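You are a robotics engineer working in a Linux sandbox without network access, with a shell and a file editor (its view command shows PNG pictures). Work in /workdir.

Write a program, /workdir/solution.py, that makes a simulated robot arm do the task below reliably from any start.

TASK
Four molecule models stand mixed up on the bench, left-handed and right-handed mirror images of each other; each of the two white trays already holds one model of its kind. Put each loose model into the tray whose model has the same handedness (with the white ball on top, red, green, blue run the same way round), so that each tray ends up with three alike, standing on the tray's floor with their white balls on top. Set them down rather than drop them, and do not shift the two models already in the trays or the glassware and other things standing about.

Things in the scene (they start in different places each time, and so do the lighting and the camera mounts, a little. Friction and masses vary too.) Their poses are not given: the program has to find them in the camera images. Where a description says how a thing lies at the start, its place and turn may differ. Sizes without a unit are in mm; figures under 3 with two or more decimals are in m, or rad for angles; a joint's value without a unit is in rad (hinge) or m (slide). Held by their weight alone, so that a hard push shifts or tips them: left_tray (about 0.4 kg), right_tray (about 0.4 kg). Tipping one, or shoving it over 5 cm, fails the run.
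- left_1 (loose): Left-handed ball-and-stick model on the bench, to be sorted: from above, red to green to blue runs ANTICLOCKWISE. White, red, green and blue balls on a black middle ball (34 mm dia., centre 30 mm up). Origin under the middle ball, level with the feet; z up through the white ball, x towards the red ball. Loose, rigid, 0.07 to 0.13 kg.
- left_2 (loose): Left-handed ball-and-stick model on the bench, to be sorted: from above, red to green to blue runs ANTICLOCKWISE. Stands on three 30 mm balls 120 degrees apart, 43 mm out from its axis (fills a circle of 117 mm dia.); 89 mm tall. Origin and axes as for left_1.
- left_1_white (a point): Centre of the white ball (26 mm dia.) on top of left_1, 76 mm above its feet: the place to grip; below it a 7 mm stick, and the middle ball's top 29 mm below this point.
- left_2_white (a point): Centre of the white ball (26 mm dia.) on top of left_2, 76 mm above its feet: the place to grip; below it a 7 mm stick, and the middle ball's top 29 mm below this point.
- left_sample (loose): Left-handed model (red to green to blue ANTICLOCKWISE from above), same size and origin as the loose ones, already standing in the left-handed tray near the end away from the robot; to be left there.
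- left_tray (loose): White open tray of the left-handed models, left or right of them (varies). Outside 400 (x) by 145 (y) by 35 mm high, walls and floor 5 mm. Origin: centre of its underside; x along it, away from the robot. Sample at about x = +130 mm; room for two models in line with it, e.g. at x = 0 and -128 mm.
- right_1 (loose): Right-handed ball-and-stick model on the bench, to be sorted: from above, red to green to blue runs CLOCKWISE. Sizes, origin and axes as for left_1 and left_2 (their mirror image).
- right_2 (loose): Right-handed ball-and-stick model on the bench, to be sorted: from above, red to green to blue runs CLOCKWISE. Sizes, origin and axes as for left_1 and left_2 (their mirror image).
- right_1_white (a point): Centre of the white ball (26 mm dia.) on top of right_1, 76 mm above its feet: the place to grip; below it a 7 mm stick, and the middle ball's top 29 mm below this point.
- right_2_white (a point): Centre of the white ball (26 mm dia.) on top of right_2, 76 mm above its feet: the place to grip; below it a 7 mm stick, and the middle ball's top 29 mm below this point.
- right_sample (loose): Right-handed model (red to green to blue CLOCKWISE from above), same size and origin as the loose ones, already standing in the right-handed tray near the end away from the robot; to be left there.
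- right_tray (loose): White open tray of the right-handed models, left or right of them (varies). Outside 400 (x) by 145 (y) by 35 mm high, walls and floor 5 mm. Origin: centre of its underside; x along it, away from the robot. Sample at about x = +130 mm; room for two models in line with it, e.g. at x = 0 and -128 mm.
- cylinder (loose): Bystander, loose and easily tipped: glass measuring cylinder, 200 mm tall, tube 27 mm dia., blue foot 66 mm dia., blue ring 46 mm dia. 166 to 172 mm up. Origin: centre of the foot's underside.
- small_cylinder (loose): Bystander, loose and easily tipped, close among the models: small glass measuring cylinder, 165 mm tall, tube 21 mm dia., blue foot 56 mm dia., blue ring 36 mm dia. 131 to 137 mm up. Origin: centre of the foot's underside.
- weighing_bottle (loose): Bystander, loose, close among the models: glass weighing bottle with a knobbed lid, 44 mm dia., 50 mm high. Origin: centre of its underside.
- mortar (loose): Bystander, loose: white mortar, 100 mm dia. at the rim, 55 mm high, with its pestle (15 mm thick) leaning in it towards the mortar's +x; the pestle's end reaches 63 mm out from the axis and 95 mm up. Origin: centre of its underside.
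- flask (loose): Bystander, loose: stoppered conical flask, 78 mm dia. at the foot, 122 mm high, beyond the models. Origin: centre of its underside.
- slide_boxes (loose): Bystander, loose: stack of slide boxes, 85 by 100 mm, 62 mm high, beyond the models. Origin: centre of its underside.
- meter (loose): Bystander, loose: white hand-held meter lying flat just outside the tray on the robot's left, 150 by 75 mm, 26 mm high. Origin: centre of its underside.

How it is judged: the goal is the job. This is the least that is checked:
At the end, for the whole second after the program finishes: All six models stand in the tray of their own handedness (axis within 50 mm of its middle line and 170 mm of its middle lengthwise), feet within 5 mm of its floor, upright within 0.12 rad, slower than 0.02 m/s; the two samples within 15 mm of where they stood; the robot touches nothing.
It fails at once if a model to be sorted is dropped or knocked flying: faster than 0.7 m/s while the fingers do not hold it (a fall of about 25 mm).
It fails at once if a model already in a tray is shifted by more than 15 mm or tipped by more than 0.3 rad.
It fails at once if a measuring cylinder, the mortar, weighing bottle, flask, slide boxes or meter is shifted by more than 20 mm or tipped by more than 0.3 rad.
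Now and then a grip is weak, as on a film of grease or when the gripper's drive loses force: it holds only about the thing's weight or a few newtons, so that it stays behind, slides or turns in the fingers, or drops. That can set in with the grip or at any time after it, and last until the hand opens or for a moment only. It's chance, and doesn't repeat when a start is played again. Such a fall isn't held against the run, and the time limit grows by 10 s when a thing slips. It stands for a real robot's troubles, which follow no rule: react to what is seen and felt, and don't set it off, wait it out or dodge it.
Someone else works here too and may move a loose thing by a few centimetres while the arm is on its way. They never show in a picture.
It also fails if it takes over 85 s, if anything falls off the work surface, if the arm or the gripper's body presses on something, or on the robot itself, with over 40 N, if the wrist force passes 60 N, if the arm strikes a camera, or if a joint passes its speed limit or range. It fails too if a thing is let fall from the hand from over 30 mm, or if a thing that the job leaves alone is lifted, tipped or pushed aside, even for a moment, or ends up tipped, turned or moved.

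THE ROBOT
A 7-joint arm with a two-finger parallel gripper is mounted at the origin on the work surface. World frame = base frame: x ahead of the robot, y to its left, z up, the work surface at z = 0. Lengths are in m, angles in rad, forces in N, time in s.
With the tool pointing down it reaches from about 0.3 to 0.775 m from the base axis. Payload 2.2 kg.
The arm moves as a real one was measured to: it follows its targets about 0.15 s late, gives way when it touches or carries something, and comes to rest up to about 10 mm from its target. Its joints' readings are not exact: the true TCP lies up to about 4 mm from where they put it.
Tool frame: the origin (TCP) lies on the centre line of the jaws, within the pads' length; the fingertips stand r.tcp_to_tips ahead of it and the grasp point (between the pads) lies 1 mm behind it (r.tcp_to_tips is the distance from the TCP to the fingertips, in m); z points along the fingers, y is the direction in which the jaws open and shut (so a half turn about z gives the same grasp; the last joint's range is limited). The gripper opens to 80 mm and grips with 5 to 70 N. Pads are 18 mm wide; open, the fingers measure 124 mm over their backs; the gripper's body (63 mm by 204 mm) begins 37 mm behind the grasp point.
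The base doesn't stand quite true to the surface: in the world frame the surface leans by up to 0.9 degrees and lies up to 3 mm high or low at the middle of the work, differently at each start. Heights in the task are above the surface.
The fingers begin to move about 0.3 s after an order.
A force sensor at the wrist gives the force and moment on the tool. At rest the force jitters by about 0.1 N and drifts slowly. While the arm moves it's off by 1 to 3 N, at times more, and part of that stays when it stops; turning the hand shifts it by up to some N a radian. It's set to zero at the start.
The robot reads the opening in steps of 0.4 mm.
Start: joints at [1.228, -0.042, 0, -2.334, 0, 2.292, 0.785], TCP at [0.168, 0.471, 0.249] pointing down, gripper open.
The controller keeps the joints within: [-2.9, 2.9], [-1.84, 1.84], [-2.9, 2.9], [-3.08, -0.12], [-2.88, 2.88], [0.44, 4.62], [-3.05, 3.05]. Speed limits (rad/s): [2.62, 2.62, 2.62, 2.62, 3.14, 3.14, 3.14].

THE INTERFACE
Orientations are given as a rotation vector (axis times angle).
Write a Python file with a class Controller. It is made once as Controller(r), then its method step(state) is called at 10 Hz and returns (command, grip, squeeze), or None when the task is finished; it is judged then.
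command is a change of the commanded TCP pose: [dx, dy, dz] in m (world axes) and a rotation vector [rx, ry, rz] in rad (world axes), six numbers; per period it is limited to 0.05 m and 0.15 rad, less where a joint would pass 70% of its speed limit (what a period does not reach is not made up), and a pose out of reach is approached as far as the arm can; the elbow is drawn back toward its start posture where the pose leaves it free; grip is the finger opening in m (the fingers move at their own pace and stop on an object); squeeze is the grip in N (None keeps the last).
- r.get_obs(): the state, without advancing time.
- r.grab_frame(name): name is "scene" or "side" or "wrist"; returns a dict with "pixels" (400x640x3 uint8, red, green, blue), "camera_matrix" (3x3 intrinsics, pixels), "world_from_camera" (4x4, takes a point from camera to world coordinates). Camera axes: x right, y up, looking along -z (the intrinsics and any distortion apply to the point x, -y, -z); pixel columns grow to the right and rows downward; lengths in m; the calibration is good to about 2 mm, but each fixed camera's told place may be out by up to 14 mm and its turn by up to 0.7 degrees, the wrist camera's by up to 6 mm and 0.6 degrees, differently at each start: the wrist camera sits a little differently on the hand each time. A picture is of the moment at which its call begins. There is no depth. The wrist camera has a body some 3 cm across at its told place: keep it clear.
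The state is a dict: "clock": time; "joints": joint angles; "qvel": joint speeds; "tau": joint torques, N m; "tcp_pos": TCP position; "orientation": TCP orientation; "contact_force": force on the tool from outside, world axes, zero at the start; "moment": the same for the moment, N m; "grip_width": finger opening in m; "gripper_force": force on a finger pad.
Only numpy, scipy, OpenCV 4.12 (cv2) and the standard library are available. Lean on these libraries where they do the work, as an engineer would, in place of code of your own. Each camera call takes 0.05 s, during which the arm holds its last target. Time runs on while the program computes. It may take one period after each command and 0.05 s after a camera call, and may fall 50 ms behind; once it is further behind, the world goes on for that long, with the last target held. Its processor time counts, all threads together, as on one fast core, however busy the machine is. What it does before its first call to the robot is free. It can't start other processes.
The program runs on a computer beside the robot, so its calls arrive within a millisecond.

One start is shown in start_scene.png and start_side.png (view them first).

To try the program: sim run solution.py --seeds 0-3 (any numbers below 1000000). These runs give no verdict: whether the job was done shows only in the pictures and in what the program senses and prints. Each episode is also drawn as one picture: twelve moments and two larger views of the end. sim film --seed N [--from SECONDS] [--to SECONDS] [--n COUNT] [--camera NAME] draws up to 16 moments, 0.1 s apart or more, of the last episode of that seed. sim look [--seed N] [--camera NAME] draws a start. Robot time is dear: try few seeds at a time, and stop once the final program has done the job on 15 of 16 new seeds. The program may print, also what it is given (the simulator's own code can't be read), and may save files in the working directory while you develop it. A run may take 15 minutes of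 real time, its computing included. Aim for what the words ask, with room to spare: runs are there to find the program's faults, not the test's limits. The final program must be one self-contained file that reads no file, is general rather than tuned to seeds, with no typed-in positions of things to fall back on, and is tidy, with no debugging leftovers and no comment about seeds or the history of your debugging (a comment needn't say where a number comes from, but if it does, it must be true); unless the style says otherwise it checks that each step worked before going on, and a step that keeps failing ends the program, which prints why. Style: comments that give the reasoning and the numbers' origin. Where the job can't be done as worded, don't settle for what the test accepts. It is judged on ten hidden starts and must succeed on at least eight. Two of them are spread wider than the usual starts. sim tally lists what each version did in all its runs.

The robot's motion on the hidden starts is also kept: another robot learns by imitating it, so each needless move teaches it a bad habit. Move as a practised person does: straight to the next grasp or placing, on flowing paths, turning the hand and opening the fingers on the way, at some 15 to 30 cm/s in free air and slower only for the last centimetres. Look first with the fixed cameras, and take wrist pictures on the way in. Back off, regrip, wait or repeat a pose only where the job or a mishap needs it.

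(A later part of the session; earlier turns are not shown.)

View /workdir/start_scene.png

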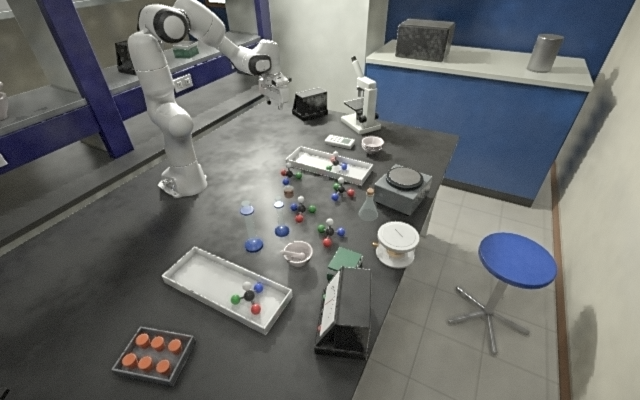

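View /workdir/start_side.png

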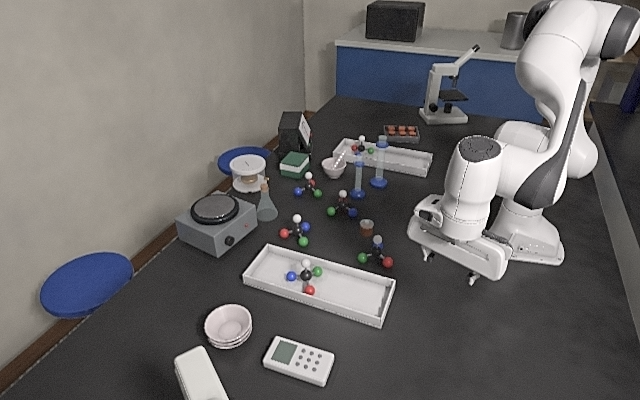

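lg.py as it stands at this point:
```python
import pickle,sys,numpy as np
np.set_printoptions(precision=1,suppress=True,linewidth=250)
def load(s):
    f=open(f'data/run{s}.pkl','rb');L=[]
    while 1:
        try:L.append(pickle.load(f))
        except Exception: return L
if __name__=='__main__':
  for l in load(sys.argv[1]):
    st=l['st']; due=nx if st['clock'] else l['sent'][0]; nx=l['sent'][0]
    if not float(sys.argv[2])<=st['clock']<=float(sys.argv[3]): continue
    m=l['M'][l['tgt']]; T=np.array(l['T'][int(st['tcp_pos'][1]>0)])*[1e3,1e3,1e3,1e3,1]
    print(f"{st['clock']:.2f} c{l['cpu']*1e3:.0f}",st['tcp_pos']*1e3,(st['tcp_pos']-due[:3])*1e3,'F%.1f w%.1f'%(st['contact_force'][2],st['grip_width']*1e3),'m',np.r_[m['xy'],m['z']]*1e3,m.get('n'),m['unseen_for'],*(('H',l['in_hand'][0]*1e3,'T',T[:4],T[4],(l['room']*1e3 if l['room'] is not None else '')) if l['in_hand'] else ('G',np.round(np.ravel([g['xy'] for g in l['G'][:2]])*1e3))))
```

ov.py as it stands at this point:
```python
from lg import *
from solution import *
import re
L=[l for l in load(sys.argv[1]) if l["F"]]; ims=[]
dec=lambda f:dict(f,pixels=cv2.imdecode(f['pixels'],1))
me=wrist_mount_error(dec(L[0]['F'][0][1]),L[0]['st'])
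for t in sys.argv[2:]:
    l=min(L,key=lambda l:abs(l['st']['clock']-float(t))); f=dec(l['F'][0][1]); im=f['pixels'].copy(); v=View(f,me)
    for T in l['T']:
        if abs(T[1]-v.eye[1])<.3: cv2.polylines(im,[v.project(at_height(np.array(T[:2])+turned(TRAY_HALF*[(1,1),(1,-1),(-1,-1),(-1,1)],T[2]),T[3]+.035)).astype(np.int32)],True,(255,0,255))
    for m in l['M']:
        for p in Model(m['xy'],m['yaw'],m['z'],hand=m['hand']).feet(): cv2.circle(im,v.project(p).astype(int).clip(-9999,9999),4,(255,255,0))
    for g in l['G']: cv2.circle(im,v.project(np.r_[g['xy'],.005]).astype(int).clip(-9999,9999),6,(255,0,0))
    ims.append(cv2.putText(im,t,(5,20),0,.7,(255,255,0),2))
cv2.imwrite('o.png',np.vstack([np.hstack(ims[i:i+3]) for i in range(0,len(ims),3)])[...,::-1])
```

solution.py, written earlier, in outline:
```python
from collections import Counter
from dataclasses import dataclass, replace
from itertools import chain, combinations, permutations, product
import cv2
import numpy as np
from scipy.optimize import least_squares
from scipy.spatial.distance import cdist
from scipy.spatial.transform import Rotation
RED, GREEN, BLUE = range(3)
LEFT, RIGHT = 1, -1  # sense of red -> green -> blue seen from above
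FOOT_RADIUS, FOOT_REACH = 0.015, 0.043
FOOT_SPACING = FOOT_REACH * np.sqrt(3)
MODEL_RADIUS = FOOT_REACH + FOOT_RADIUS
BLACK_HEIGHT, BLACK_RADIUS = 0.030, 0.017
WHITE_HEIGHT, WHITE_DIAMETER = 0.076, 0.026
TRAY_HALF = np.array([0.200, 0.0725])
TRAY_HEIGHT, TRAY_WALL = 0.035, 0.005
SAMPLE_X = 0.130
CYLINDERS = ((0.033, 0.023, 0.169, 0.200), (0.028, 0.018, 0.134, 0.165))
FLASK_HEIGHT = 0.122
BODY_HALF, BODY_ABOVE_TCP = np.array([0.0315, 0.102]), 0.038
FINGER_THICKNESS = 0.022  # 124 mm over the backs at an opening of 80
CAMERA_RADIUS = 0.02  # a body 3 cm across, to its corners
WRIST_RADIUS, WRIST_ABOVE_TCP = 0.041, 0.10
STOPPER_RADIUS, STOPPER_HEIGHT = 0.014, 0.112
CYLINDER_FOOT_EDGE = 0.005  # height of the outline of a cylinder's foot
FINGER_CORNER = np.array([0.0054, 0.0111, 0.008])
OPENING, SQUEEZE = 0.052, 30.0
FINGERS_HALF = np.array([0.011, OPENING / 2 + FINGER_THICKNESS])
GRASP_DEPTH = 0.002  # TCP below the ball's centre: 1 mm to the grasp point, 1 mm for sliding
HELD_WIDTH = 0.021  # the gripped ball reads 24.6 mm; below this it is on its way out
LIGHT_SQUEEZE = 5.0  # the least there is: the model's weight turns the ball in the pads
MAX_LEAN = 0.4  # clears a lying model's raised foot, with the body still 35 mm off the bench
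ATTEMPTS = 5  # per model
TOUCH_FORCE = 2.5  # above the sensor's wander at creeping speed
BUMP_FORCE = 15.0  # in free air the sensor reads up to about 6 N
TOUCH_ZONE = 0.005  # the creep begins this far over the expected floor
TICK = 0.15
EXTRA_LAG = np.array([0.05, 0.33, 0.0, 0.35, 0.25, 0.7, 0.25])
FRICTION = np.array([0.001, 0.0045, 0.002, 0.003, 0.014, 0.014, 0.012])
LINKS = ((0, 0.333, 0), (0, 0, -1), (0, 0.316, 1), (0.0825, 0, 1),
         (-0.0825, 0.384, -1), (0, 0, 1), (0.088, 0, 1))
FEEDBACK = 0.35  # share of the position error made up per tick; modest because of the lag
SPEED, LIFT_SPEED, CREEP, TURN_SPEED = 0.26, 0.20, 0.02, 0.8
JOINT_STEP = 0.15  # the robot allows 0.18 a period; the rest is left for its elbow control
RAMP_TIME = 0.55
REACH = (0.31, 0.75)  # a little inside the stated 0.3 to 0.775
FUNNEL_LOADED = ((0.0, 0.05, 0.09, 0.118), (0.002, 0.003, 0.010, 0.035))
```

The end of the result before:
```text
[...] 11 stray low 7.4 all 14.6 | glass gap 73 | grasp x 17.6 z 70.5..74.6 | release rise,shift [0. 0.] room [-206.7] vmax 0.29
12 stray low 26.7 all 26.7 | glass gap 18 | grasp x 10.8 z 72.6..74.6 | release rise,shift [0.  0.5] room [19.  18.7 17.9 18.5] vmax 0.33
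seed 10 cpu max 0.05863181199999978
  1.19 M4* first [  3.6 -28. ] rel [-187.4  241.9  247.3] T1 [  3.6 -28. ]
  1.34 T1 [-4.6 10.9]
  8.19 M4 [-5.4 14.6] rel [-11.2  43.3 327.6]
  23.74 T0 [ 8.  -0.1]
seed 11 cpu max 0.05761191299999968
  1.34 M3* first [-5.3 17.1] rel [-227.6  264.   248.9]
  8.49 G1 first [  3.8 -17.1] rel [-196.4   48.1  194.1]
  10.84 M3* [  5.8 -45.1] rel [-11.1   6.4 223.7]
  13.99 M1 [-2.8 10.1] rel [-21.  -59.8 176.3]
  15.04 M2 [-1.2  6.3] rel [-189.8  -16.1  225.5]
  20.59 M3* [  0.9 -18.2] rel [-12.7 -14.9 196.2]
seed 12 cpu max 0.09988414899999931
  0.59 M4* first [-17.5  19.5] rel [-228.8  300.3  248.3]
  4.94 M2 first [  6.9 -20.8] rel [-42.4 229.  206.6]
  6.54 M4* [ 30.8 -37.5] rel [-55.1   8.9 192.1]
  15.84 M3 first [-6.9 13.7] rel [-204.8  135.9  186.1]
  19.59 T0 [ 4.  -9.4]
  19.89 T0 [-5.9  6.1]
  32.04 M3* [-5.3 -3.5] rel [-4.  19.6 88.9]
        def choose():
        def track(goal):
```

```bash
cd /workdir; python3 - <<'E'
from lg import *
for s,a,b in((11,21.2,24),(11,18.2,19.6),(12,7.3,11.5),(12,31.5,33.5)):
    L=load(s); print(s)
    for p,l in zip(L,L[1:]):
        st=l['st']
        if a<st['clock']<b: print('%.2f'%st['clock'],st['tcp_pos']*1e3,(st['tcp_pos']-p['sent'][0][:3])*1e3,st['contact_force'],round(st['grip_width']*1e3,1),np.round(st['joints'],1))
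E
python3 ov.py 11 10.8 13.0 20.6 22.2 22.5 22.9; cp o.png o1.png; python3 ov.py 10 6.39 7.29 8.19; cp o.png o2.png; python3 ov.py 12 6.54 31.9 32.2;python3 -c "
import cv2,numpy as np
cv2.imwrite('o.png',np.vstack([cv2.imread(f) for f in('o1.png','o2.png','o.png')]))"
```

View /workdir/o.png

```text
11
21.34 [101.4 440.3 182.1] [-2.1  7.3  8.8] [-0.1 -1.9 -0.5] 52.2 [ 1.1 -0.1  0.3 -2.7  0.3  2.8  0.5]
21.49 [103.1 436.7 167.7] [-5.1  9.2 22.1] [ 0.8 -1.7 -1. ] 52.2 [ 1.1 -0.1  0.3 -2.7  0.4  2.9  0.3]
21.64 [104.2 434.4 156.2] [-6.9 10.5 40.3] [-0.3 -0.5 -0.5] 52.2 [ 1.2 -0.   0.3 -2.7  0.6  3.   0. ]
21.79 [106.9 429.8 143.1] [-5.2  7.  57.1] [-0.3 -0.9 -0.3] 52.2 [ 1.2  0.   0.3 -2.7  0.8  3.  -0.2]
21.94 [108.4 427.9 129.4] [-3.8  5.2 70.3] [ 0.5 -0.1  0.3] 52.2 [ 1.2  0.1  0.3 -2.7  1.   3.  -0.4]
22.09 [106.9 427.1 114.8] [-5.3  4.4 75.4] [-0.6 -0.2 -0.6] 52.2 [ 1.2  0.1  0.3 -2.7  1.2  3.1 -0.6]
22.24 [107.2 426.1 101. ] [-5.   3.4 74.8] [ 0.6 -1.  -0.5] 52.2 [ 1.1  0.2  0.3 -2.6  1.4  3.1 -0.8]
22.39 [108.5 425.8  88.8] [-3.7  3.1 71.3] [ 0.7 -0.6 -0.7] 52.2 [ 1.1  0.2  0.4 -2.6  1.6  3.1 -1. ]
22.54 [108.5 425.9  78. ] [-3.6  3.3 66.1] [ 0.7 -0.2 -1.1] 52.2 [ 1.1  0.3  0.4 -2.5  1.8  3.1 -1.2]
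22.69 [111.8 424.4  67.4] [-0.3  1.8 56.7] [ 0.4 -1.3 -1.1] 52.2 [ 1.2  0.3  0.3 -2.5  1.9  3.1 -1.4]
22.84 [111.6 423.4  56.3] [-0.5  0.7 45.6] [ 1.1 -1.2 -0.4] 52.2 [ 1.2  0.3  0.2 -2.5  2.   3.1 -1.5]
22.99 [110.5 422.7  44.6] [-1.7  0.1 33.9] [ 0.7 -0.   0.9] 52.2 [ 1.3  0.4  0.1 -2.4  2.1  3.1 -1.5]
23.14 [110.3 421.8  31.2] [-1.9 -0.9 20.4] [ 0.7 -0.2 -0.2] 52.2 [ 1.4  0.4  0.1 -2.4  2.1  3.  -1.6]
23.29 [110.  420.6  14.6] [-2.2 -2.1  3.8] [ 1.3 -0.8 -0.4] 52.2 [ 1.4  0.5 -0.  -2.4  2.2  3.  -1.7]
23.44 [110.3 421.1   3.6] [-1.9 -1.6 -7.2] [ 1.4 -4.9 13.5] 51.0 [ 1.5  0.5 -0.1 -2.4  2.3  2.9 -1.7]
11
18.34 [101.5 501.2  81.4] [ 1.5  1.2 -0. ] [-0.1 -0.7 -0.9] 28.7 [ 0.8  0.4  0.5 -2.3 -0.4  2.6  1.2]
18.49 [102.1 502.2  79.8] [2.1 2.2 1.3] [-0.1  0.3 -0.9] 28.7 [ 0.8  0.4  0.5 -2.3 -0.4  2.6  1.2]
18.64 [102.1 501.8  77.4] [2.1 1.8 1.9] [-0.7 -0.  -0.7] 28.7 [ 0.9  0.4  0.5 -2.3 -0.4  2.7  1.2]
18.79 [102.  501.1  74.4] [2.  1.1 1.9] [-0.   0.2 -0.7] 28.7 [ 0.9  0.4  0.4 -2.3 -0.4  2.7  1.2]
18.94 [102.6 502.5  73.5] [2.6 2.5 4. ] [0.2 0.2 5. ] 28.7 [ 0.9  0.4  0.4 -2.3 -0.4  2.7  1.2]
19.09 [103.2 503.6  72.9] [3.2 3.6 6.4] [1.  0.3 9.6] 28.7 [ 0.9  0.4  0.4 -2.3 -0.4  2.7  1.2]
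19.24 [103.1 503.7  73.1] [3.1 3.7 2.1] [ 0.3 -1.2  7.4] 28.7 [ 0.9  0.4  0.4 -2.3 -0.4  2.7  1.2]
19.39 [102.4 502.5  71.9] [2.4 2.5 0.9] [-0.3  0.2 -0.1] 34.8 [ 0.9  0.4  0.4 -2.3 -0.4  2.7  1.2]
19.54 [101.1 501.   69.9] [ 1.1  1.  -1.1] [-0.4 -0.1  0.1] 49.1 [ 1.   0.4  0.4 -2.3 -0.4  2.7  1.2]
12
7.44 [422.4 300.8 144.4] [-1.2  0.1 -0.1] [ 1.2 -1.3  0.7] 52.2 [ 0.7  0.3 -0.1 -2.2 -0.1  2.3  0.3]
7.59 [434.8 305.6 119.7] [ 4.3  4.4 -1.9] [0.9 0.1 1.7] 52.2 [ 0.7  0.4 -0.1 -2.1 -0.2  2.3  0.3]
7.74 [438.3 306.4 103.3] [ 6.4  5.  -2.2] [ 0.  -0.2  0.1] 52.2 [ 0.7  0.4 -0.1 -2.1 -0.2  2.3  0.3]
7.89 [435.9 304.2  93.2] [ 4.   2.9 -1.5] [ 0.2 -0.2 -0.6] 52.2 [ 0.7  0.4 -0.1 -2.1 -0.2  2.3  0.3]
8.04 [434.3 302.9  88.7] [2.4 1.5 1.1] [-0.6  0.4 -0.3] 52.2 [ 0.7  0.4 -0.1 -2.1 -0.2  2.3  0.3]
8.19 [433.6 302.3  86.9] [1.7 0.9 3. ] [-0.2  0.5 -0.1] 52.2 [ 0.7  0.4 -0.1 -2.1 -0.2  2.3  0.3]
8.34 [432.7 301.5  86.1] [0.8 0.2 2.3] [-0.2  0.   0.2] 52.2 [ 0.7  0.4 -0.1 -2.1 -0.2  2.3  0.3]
8.49 [431.6 300.7  85.2] [-0.3 -0.7  1.4] [-0.   0.3 -0. ] 52.2 [ 0.7  0.4 -0.1 -2.1 -0.2  2.3  0.3]
8.64 [430.8 300.1  84.6] [-1.1 -1.3  0.7] [-0.   0.1  0.2] 45.7 [ 0.7  0.4 -0.1 -2.1 -0.2  2.3  0.3]
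8.79 [430.4 299.7  84.3] [-1.5 -1.6  0.4] [-0.2  0.2  0.2] 31.4 [ 0.7  0.4 -0.1 -2.1 -0.2  2.3  0.3]
8.94 [430.3 299.7  84.2] [-1.6 -1.7  0.4] [-0.   0.2  0.3] 25.3 [ 0.7  0.4 -0.1 -2.1 -0.2  2.3  0.3]
9.09 [430.3 299.7  84.2] [-1.6 -1.7  0.4] [-0.1  0.1  0.1] 25.3 [ 0.7  0.4 -0.1 -2.1 -0.2  2.3  0.3]
9.24 [431.8 301.4  84.4] [-0.   0.1  0.2] [-0.6 -0.3 -0.1] 25.3 [ 0.7  0.4 -0.1 -2.1 -0.2  2.3  0.3]
9.39 [434.7 304.9  84.8] [ 3.   4.2 -1.1] [-0.3  0.  -0.4] 25.3 [ 0.7  0.4 -0.1 -2.1 -0.2  2.4  0.3]
9.54 [435.9 305.3  86.8] [ 4.5  5.7 -2.8] [-0.  -0.2 -0.9] 25.3 [ 0.7  0.4 -0.1 -2.1 -0.2  2.4  0.3]
9.69 [435.7 302.8  91.7] [ 4.7  4.5 -2.5] [ 0.2 -0.3 -1.1] 25.3 [ 0.7  0.4 -0.1 -2.2 -0.2  2.4  0.3]
9.84 [434.8 298.7  98.3] [ 4.2  1.9 -0.8] [-0.3  0.7 -0.5] 25.3 [ 0.7  0.4 -0.1 -2.2 -0.2  2.4  0.2]
9.99 [433.5 294.5 104.6] [ 3.2 -1.   0.7] [-0.  -0.1  0. ] 25.3 [ 0.7  0.3 -0.1 -2.2 -0.1  2.5  0.2]
10.14 [431.4 292.  109.8] [ 1.6 -2.   1.1] [-0.1 -0.4 -0.7] 25.3 [ 0.7  0.3 -0.1 -2.3 -0.1  2.5  0.2]
10.29 [429.6 290.9 114.3] [ 0.2 -1.7  0.8] [ 0.2 -0.4 -1.7] 25.3 [ 0.6  0.3 -0.  -2.3 -0.1  2.5  0.2]
10.44 [428.3 289.7 118.2] [-0.7 -1.5  0.1] [-0.1  0.1 -0.4] 25.3 [ 0.6  0.3 -0.  -2.3 -0.   2.6  0.1]
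10.59 [427.3 288.3 121.3] [-1.3 -1.8 -0.6] [ 0.1 -0.1 -0.6] 25.3 [ 0.6  0.3 -0.  -2.3 -0.   2.6  0.1]
10.74 [426.7 287.2 122.8] [-1.9 -2.3 -0.7] [-0.4 -0.9 -0.5] 25.3 [ 0.6  0.2 -0.  -2.3  0.   2.6  0.1]
10.89 [425.6 286.5 122.4] [-2.9 -3.1 -1.5] [-0.3 -0.  -0.4] 25.3 [ 0.6  0.2 -0.  -2.3  0.   2.6  0.1]
11.04 [425.2 286.4 122.1] [-3.3 -3.1 -1.8] [-0.3 -0.  -0.3] 25.3 [ 0.6  0.2 -0.  -2.3  0.   2.6  0.1]
11.19 [425.7 287.  122.4] [-2.9 -2.5 -1.5] [-0.3 -0.4 -0.9] 25.3 [ 0.6  0.2 -0.  -2.3  0.   2.6  0.1]
11.34 [426.4 287.9 122.9] [-2.1 -1.6 -1. ] [-0.1  0.2 -0.7] 24.6 [ 0.6  0.2 -0.  -2.3  0.   2.6  0.1]
11.49 [427.3 288.6 125.9] [-1.2 -0.9  0.1] [-1.2 -0.4 -1.4] 24.6 [ 0.6  0.2 -0.  -2.3  0.   2.6  0.1]
12
31.59 [660.6 -10.8 140.6] [14.6 -5.8  9.9] [ 0.2 -0.7  3.4] 52.2 [ 0.1  0.6 -0.1 -1.8  0.1  2.3 -0.3]
31.74 [639.   20.1 109.6] [-2.1 16.2 -2.7] [ 0.8  1.4 -0.6] 52.2 [ 0.1  0.6 -0.1 -1.8  0.1  2.4 -0.2]
31.89 [631.9  30.4  94.2] [-9.2 25.1 -4.5] [1.1 2.3 8.3] 52.2 [ 0.2  0.6 -0.1 -1.9  0.1  2.5 -0.1]
32.04 [630.1  23.   88.9] [-11.3  17.6  -0.2] [0.2 0.5 1.2] 52.2 [ 0.1  0.6 -0.1 -1.9  0.1  2.5 -0.1]
32.19 [626.6  11.5  78.1] [-12.8   4.6  -4.3] [-0.5 -0.6 -0.7] 52.2 [ 0.1  0.6 -0.1 -1.9  0.1  2.5 -0.1]
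32.34 [627.9   0.4  76.9] [-6.3 -3.  -2.9] [-0.9 -1.1 -0.6] 52.2 [ 0.1  0.6 -0.1 -1.9  0.1  2.5 -0.2]
32.49 [630.1  -3.1  78.4] [-3.7 -6.2 -1.4] [-0.1 -1.3 -0.3] 52.2 [ 0.1  0.6 -0.1 -1.9  0.1  2.5 -0.2]
32.64 [632.    0.   79.6] [-1.8 -3.  -0. ] [-0.5  0.9  0.4] 52.2 [ 0.1  0.6 -0.1 -1.9  0.1  2.5 -0.2]
32.79 [633.5   2.8  80.7] [-0.4 -0.2  1. ] [-0.6  0.1  0.4] 52.2 [ 0.1  0.6 -0.1 -1.9  0.1  2.5 -0.2]
32.94 [634.2   4.   81.2] [0.3 1.  1.5] [-0.4  0.4  0.1] 52.2 [ 0.1  0.6 -0.1 -1.9  0.1  2.5 -0.2]
33.09 [634.4   4.2  81.2] [0.6 1.2 1.5] [-0.4  0.1 -0.1] 45.7 [ 0.1  0.6 -0.1 -1.9  0.1  2.5 -0.2]
33.24 [634.6   3.9  80.6] [0.7 0.9 0.9] [-0.5  0.1  0.2] 31.4 [ 0.1  0.6 -0.1 -1.9  0.1  2.5 -0.2]
33.39 [634.7   4.   80.3] [0.9 1.  0.7] [-0.7  0.2  0.5] 24.6 [ 0.1  0.6 -0.1 -1.9  0.1  2.5 -0.2]
```

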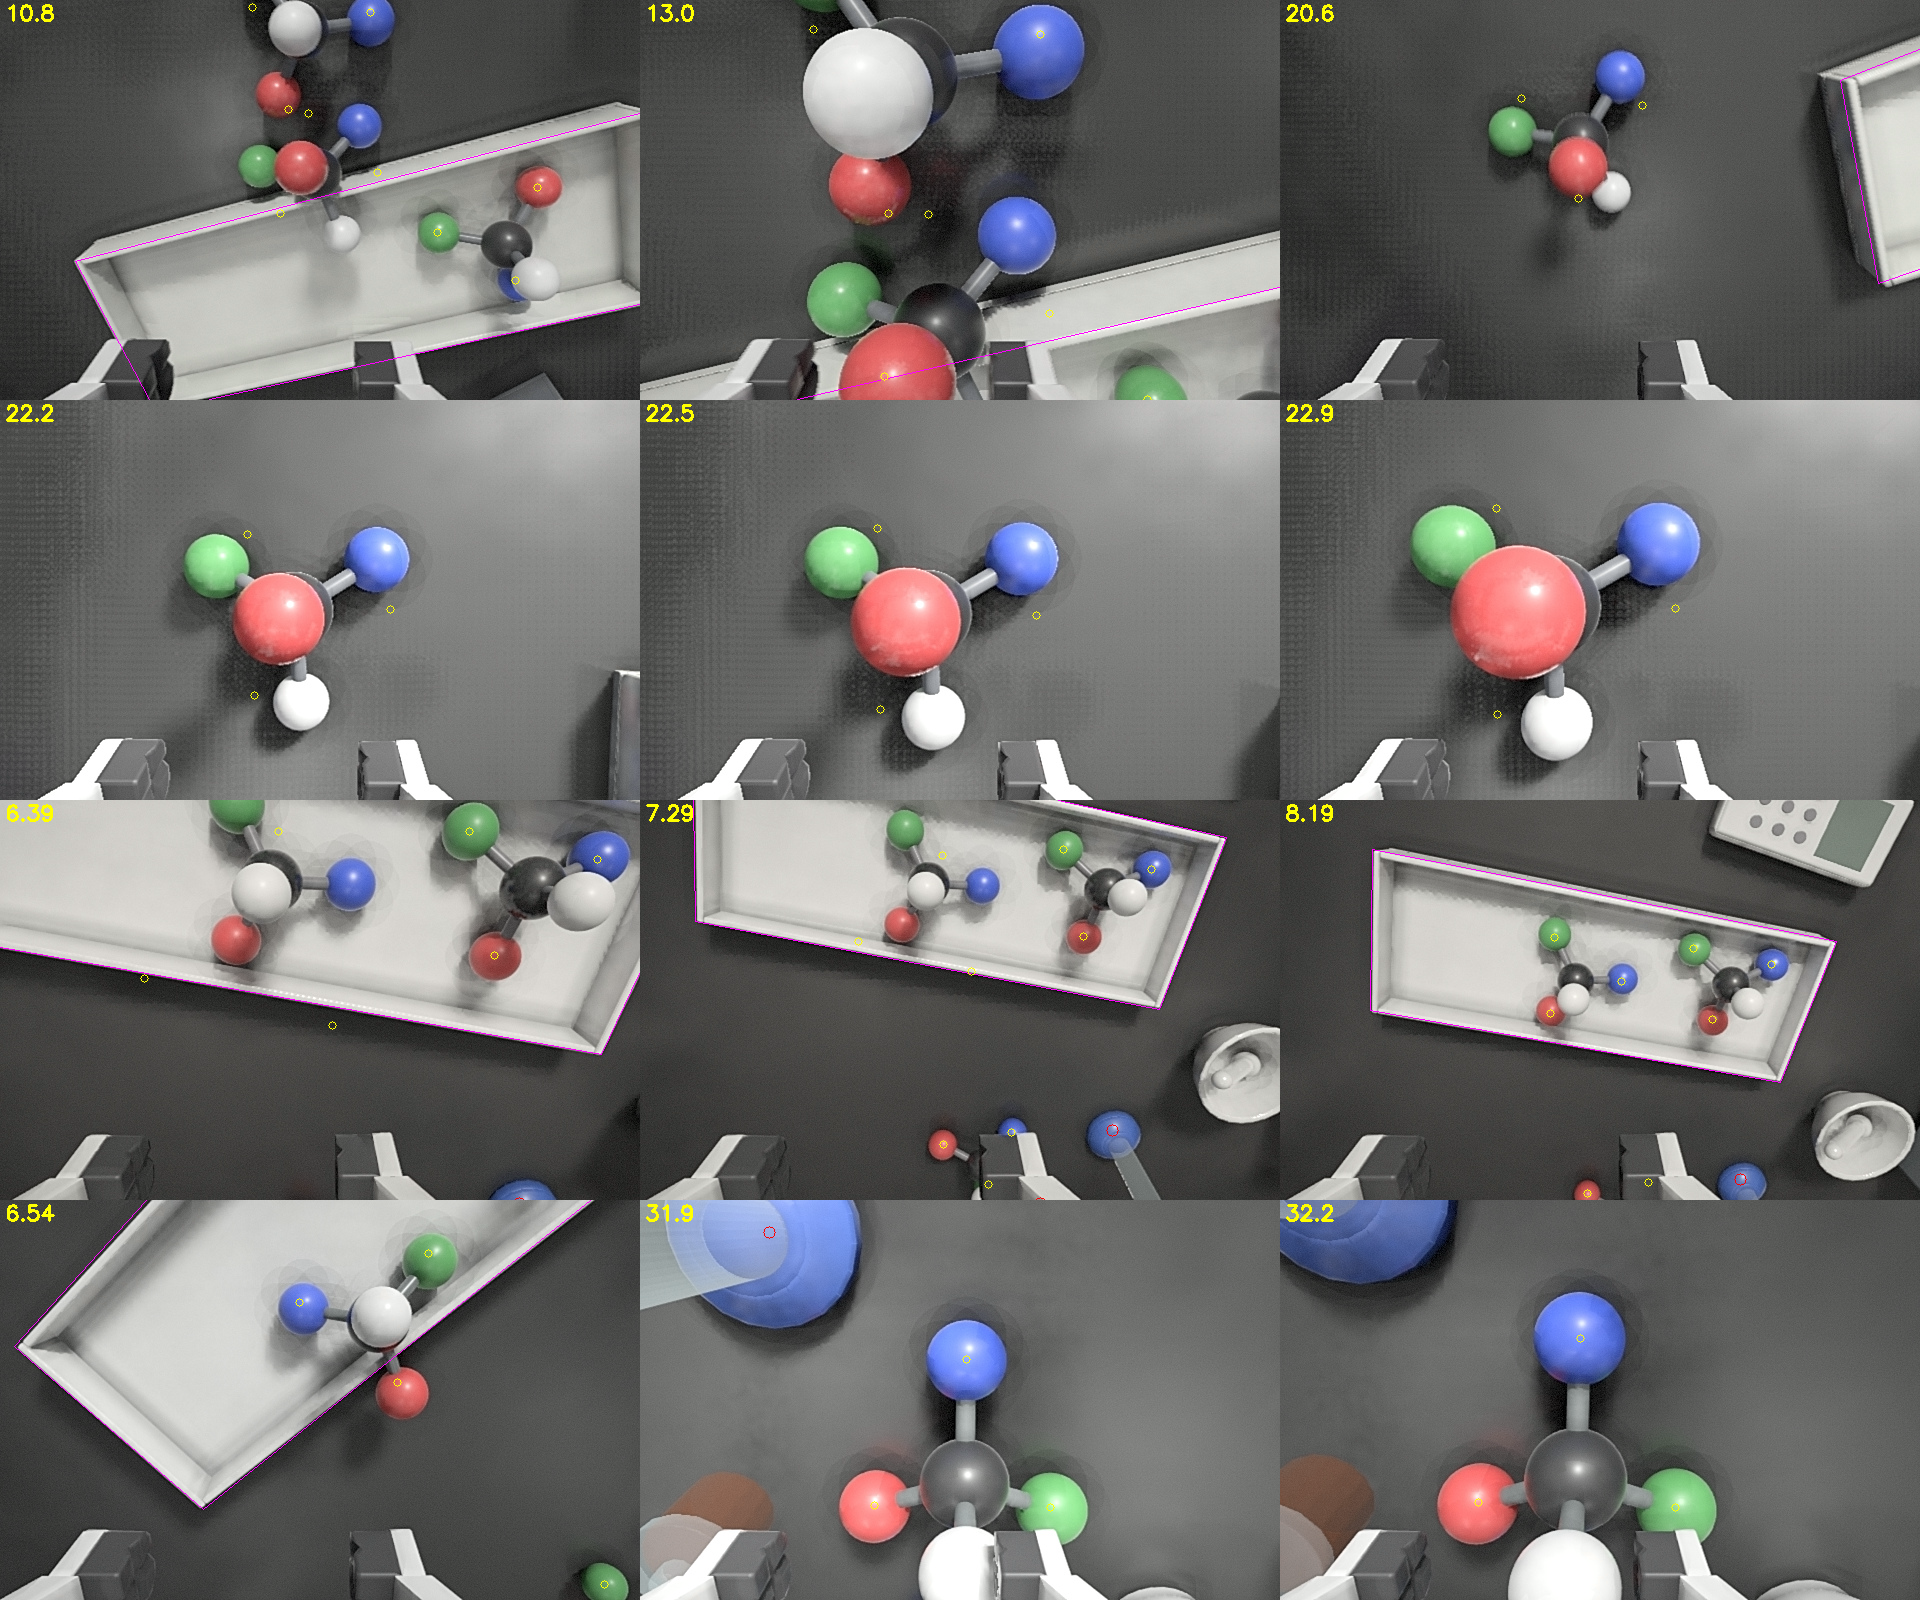

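```bash
cd /workdir; python3 - <<'E'
from lg import *
from solution import *
L=load(12)
for p,l in zip(L,L[1:]):
    st=l['st']
    if 30.2<st['clock']<32.1: print('%.2f'%st['clock'],p['sent'][0][:4]*1e3,(st['tcp_pos']-p['sent'][0][:3])*1e3,'cmd',l['o'][0][:3]*1e3,round(length(l['o'][0][:3])*1e3),np.round(np.linalg.pinv(jacobian(st['joints'],st['tcp_pos']))@l['o'][0]*1e3))
L=[l for l in load(10) if l['F']]
dec=lambda f:dict(f,pixels=cv2.imdecode(f['pixels'],1))
me=wrist_mount_error(dec(L[0]['F'][0][1]),L[0]['st'])
np.set_printoptions(precision=3)
for t in(6.39,7.29,8.19):
    l=min(L,key=lambda l:abs(l['st']['clock']-t)); v=View(dec(l['F'][0][1]),me); B=find_balls(v); h=l['M'][l['tgt']]['hand']
    print(t,'bench',l['T'][1][3],[(b.colour,v.eye+b.ray*b.distance) for b in B][:8])
    print('  up',[(f.xy,round(f.z,4)) for f,u in upright_fits(v,B,h,l['T'][1][3]) if len(u)==3],'free',[(round(c,1),f.xy,round(f.z,4),f.axis) for c,f in free_fits(v,B,h)])
E
```

```text
30.24 [ 646.7 -235.7  191.9 2056.1] [-8.5 -1.1 -4.2] cmd [12.9 20.7  2.9] 25 [ 48.   6. -14.  15.   5.   1. 150.]
30.39 [ 660.1 -212.8  191.9 1936.1] [-6.4 -6.2 -3.8] cmd [ 9.1 22.9  3.6] 25 [ 48.  -6. -14.  -4.   6.   8. 150.]
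30.54 [ 669.9 -188.9  191.9 1816.1] [-2.3 -9.6 -0.9] cmd [ 4.6 24.7  1.6] 25 [ 49. -12. -15. -18.   5.   9. 150.]
30.69 [ 676.4 -164.1  191.9 1696.1] [  1.9 -11.7   2.4] cmd [ 0.6 25.8 -0.6] 26 [ 50. -18. -15. -33.   4.  15. 150.]
30.84 [ 679.3 -138.2  191.9 1576.1] [  5.5 -13.1   3.5] cmd [-2.8 26.6 -4.1] 27 [ 51. -22. -15. -48.   5.  27. 150.]
30.99 [ 678.8 -111.4  191.7 1456.1] [ 10.5 -14.7   3.1] cmd [-6.4 27.6 -9. ] 30 [ 51. -24. -14. -66.   6.  43. 150.]
31.14 [ 674.8  -83.6  187.4 1336.1] [ 13.8 -16.    1.4] cmd [ -9.6  29.2 -15. ] 34 [ 52. -24. -12. -82.   9.  60. 150.]
31.29 [ 667.4  -54.9  175.6 1216.1] [ 15.5 -16.9   2.6] cmd [-13.8  31.1 -23.5] 41 [ 54. -19. -10. -99.  12.  80. 150.]
31.44 [ 656.9  -26.1  155.8 1100.2] [ 17.5 -16.2   7.7] cmd [-17.5  30.4 -35.6] 50 [ 52.   1.  -7. -99.  14.  91. 140.]
31.59 [ 646.    -5.1  130.7 1015.8] [14.6 -5.8  9.9] cmd [ -7.3   7.9 -21.7] 24 [ 13.  15.   0. -40.   6.  57.  33.]
31.74 [641.1   3.9 112.3 979.8] [-2.1 16.2 -2.7] cmd [ 3.1 -7.1 -5.8] 10 [-15.  14.   5.   4.  -2.  20. -40.]
31.89 [641.1   5.3  98.7 975.6] [-9.2 25.1 -4.5] cmd [-0.7 -7.6 -5.4] 9 [-17.  10.   5.   2.  -0.   1. -38.]
32.04 [641.4   5.4  89.1 975.6] [-11.3  17.6  -0.2] cmd [  0.8 -10.6   3.7] 11 [-27.  -9.  10.  -4.  -3.   2. -66.]
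6.39 bench 0.00852172014970438 [(0, array([0.551, 0.338, 0.017])), (0, array([0.39 , 0.312, 0.018])), (1, array([0.511, 0.405, 0.016])), (2, array([0.451, 0.36 , 0.016])), (2, array([0.587, 0.407, 0.018]))]
  up [(array([0.547, 0.384]), np.float64(0.0142))] free [(np.float64(3.9), array([0.545, 0.384]), np.float64(0.0138), array([0.001, 0.004, 1.   ]))]
7.29 bench 0.008514526357355246 [(0, array([0.478, 0.083, 0.01 ])), (0, array([0.553, 0.337, 0.006])), (0, array([0.389, 0.31 , 0.01 ])), (1, array([0.511, 0.405, 0.008])), (1, array([0.377, 0.389, 0.011])), (2, array([ 0.552,  0.108, -0.003])), (2, array([0.574, 0.232, 0.147])), (2, array([0.579, 0.215, 0.129]))]
  up [(array([0.546, 0.384]), np.float64(0.0165)), (array([0.406, 0.354]), np.float64(0.0185))] free []
8.19 bench 0.008511089804130336 [(0, array([0.479, 0.084, 0.013])), (0, array([0.555, 0.332, 0.005])), (0, array([0.391, 0.304, 0.005])), (1, array([0.514, 0.4  , 0.004])), (1, array([0.379, 0.384, 0.007])), (2, array([0.536, 0.297, 0.201])), (2, array([ 0.454,  0.353, -0.001])), (2, array([0.593, 0.403, 0.005]))]
  up [] free []
```

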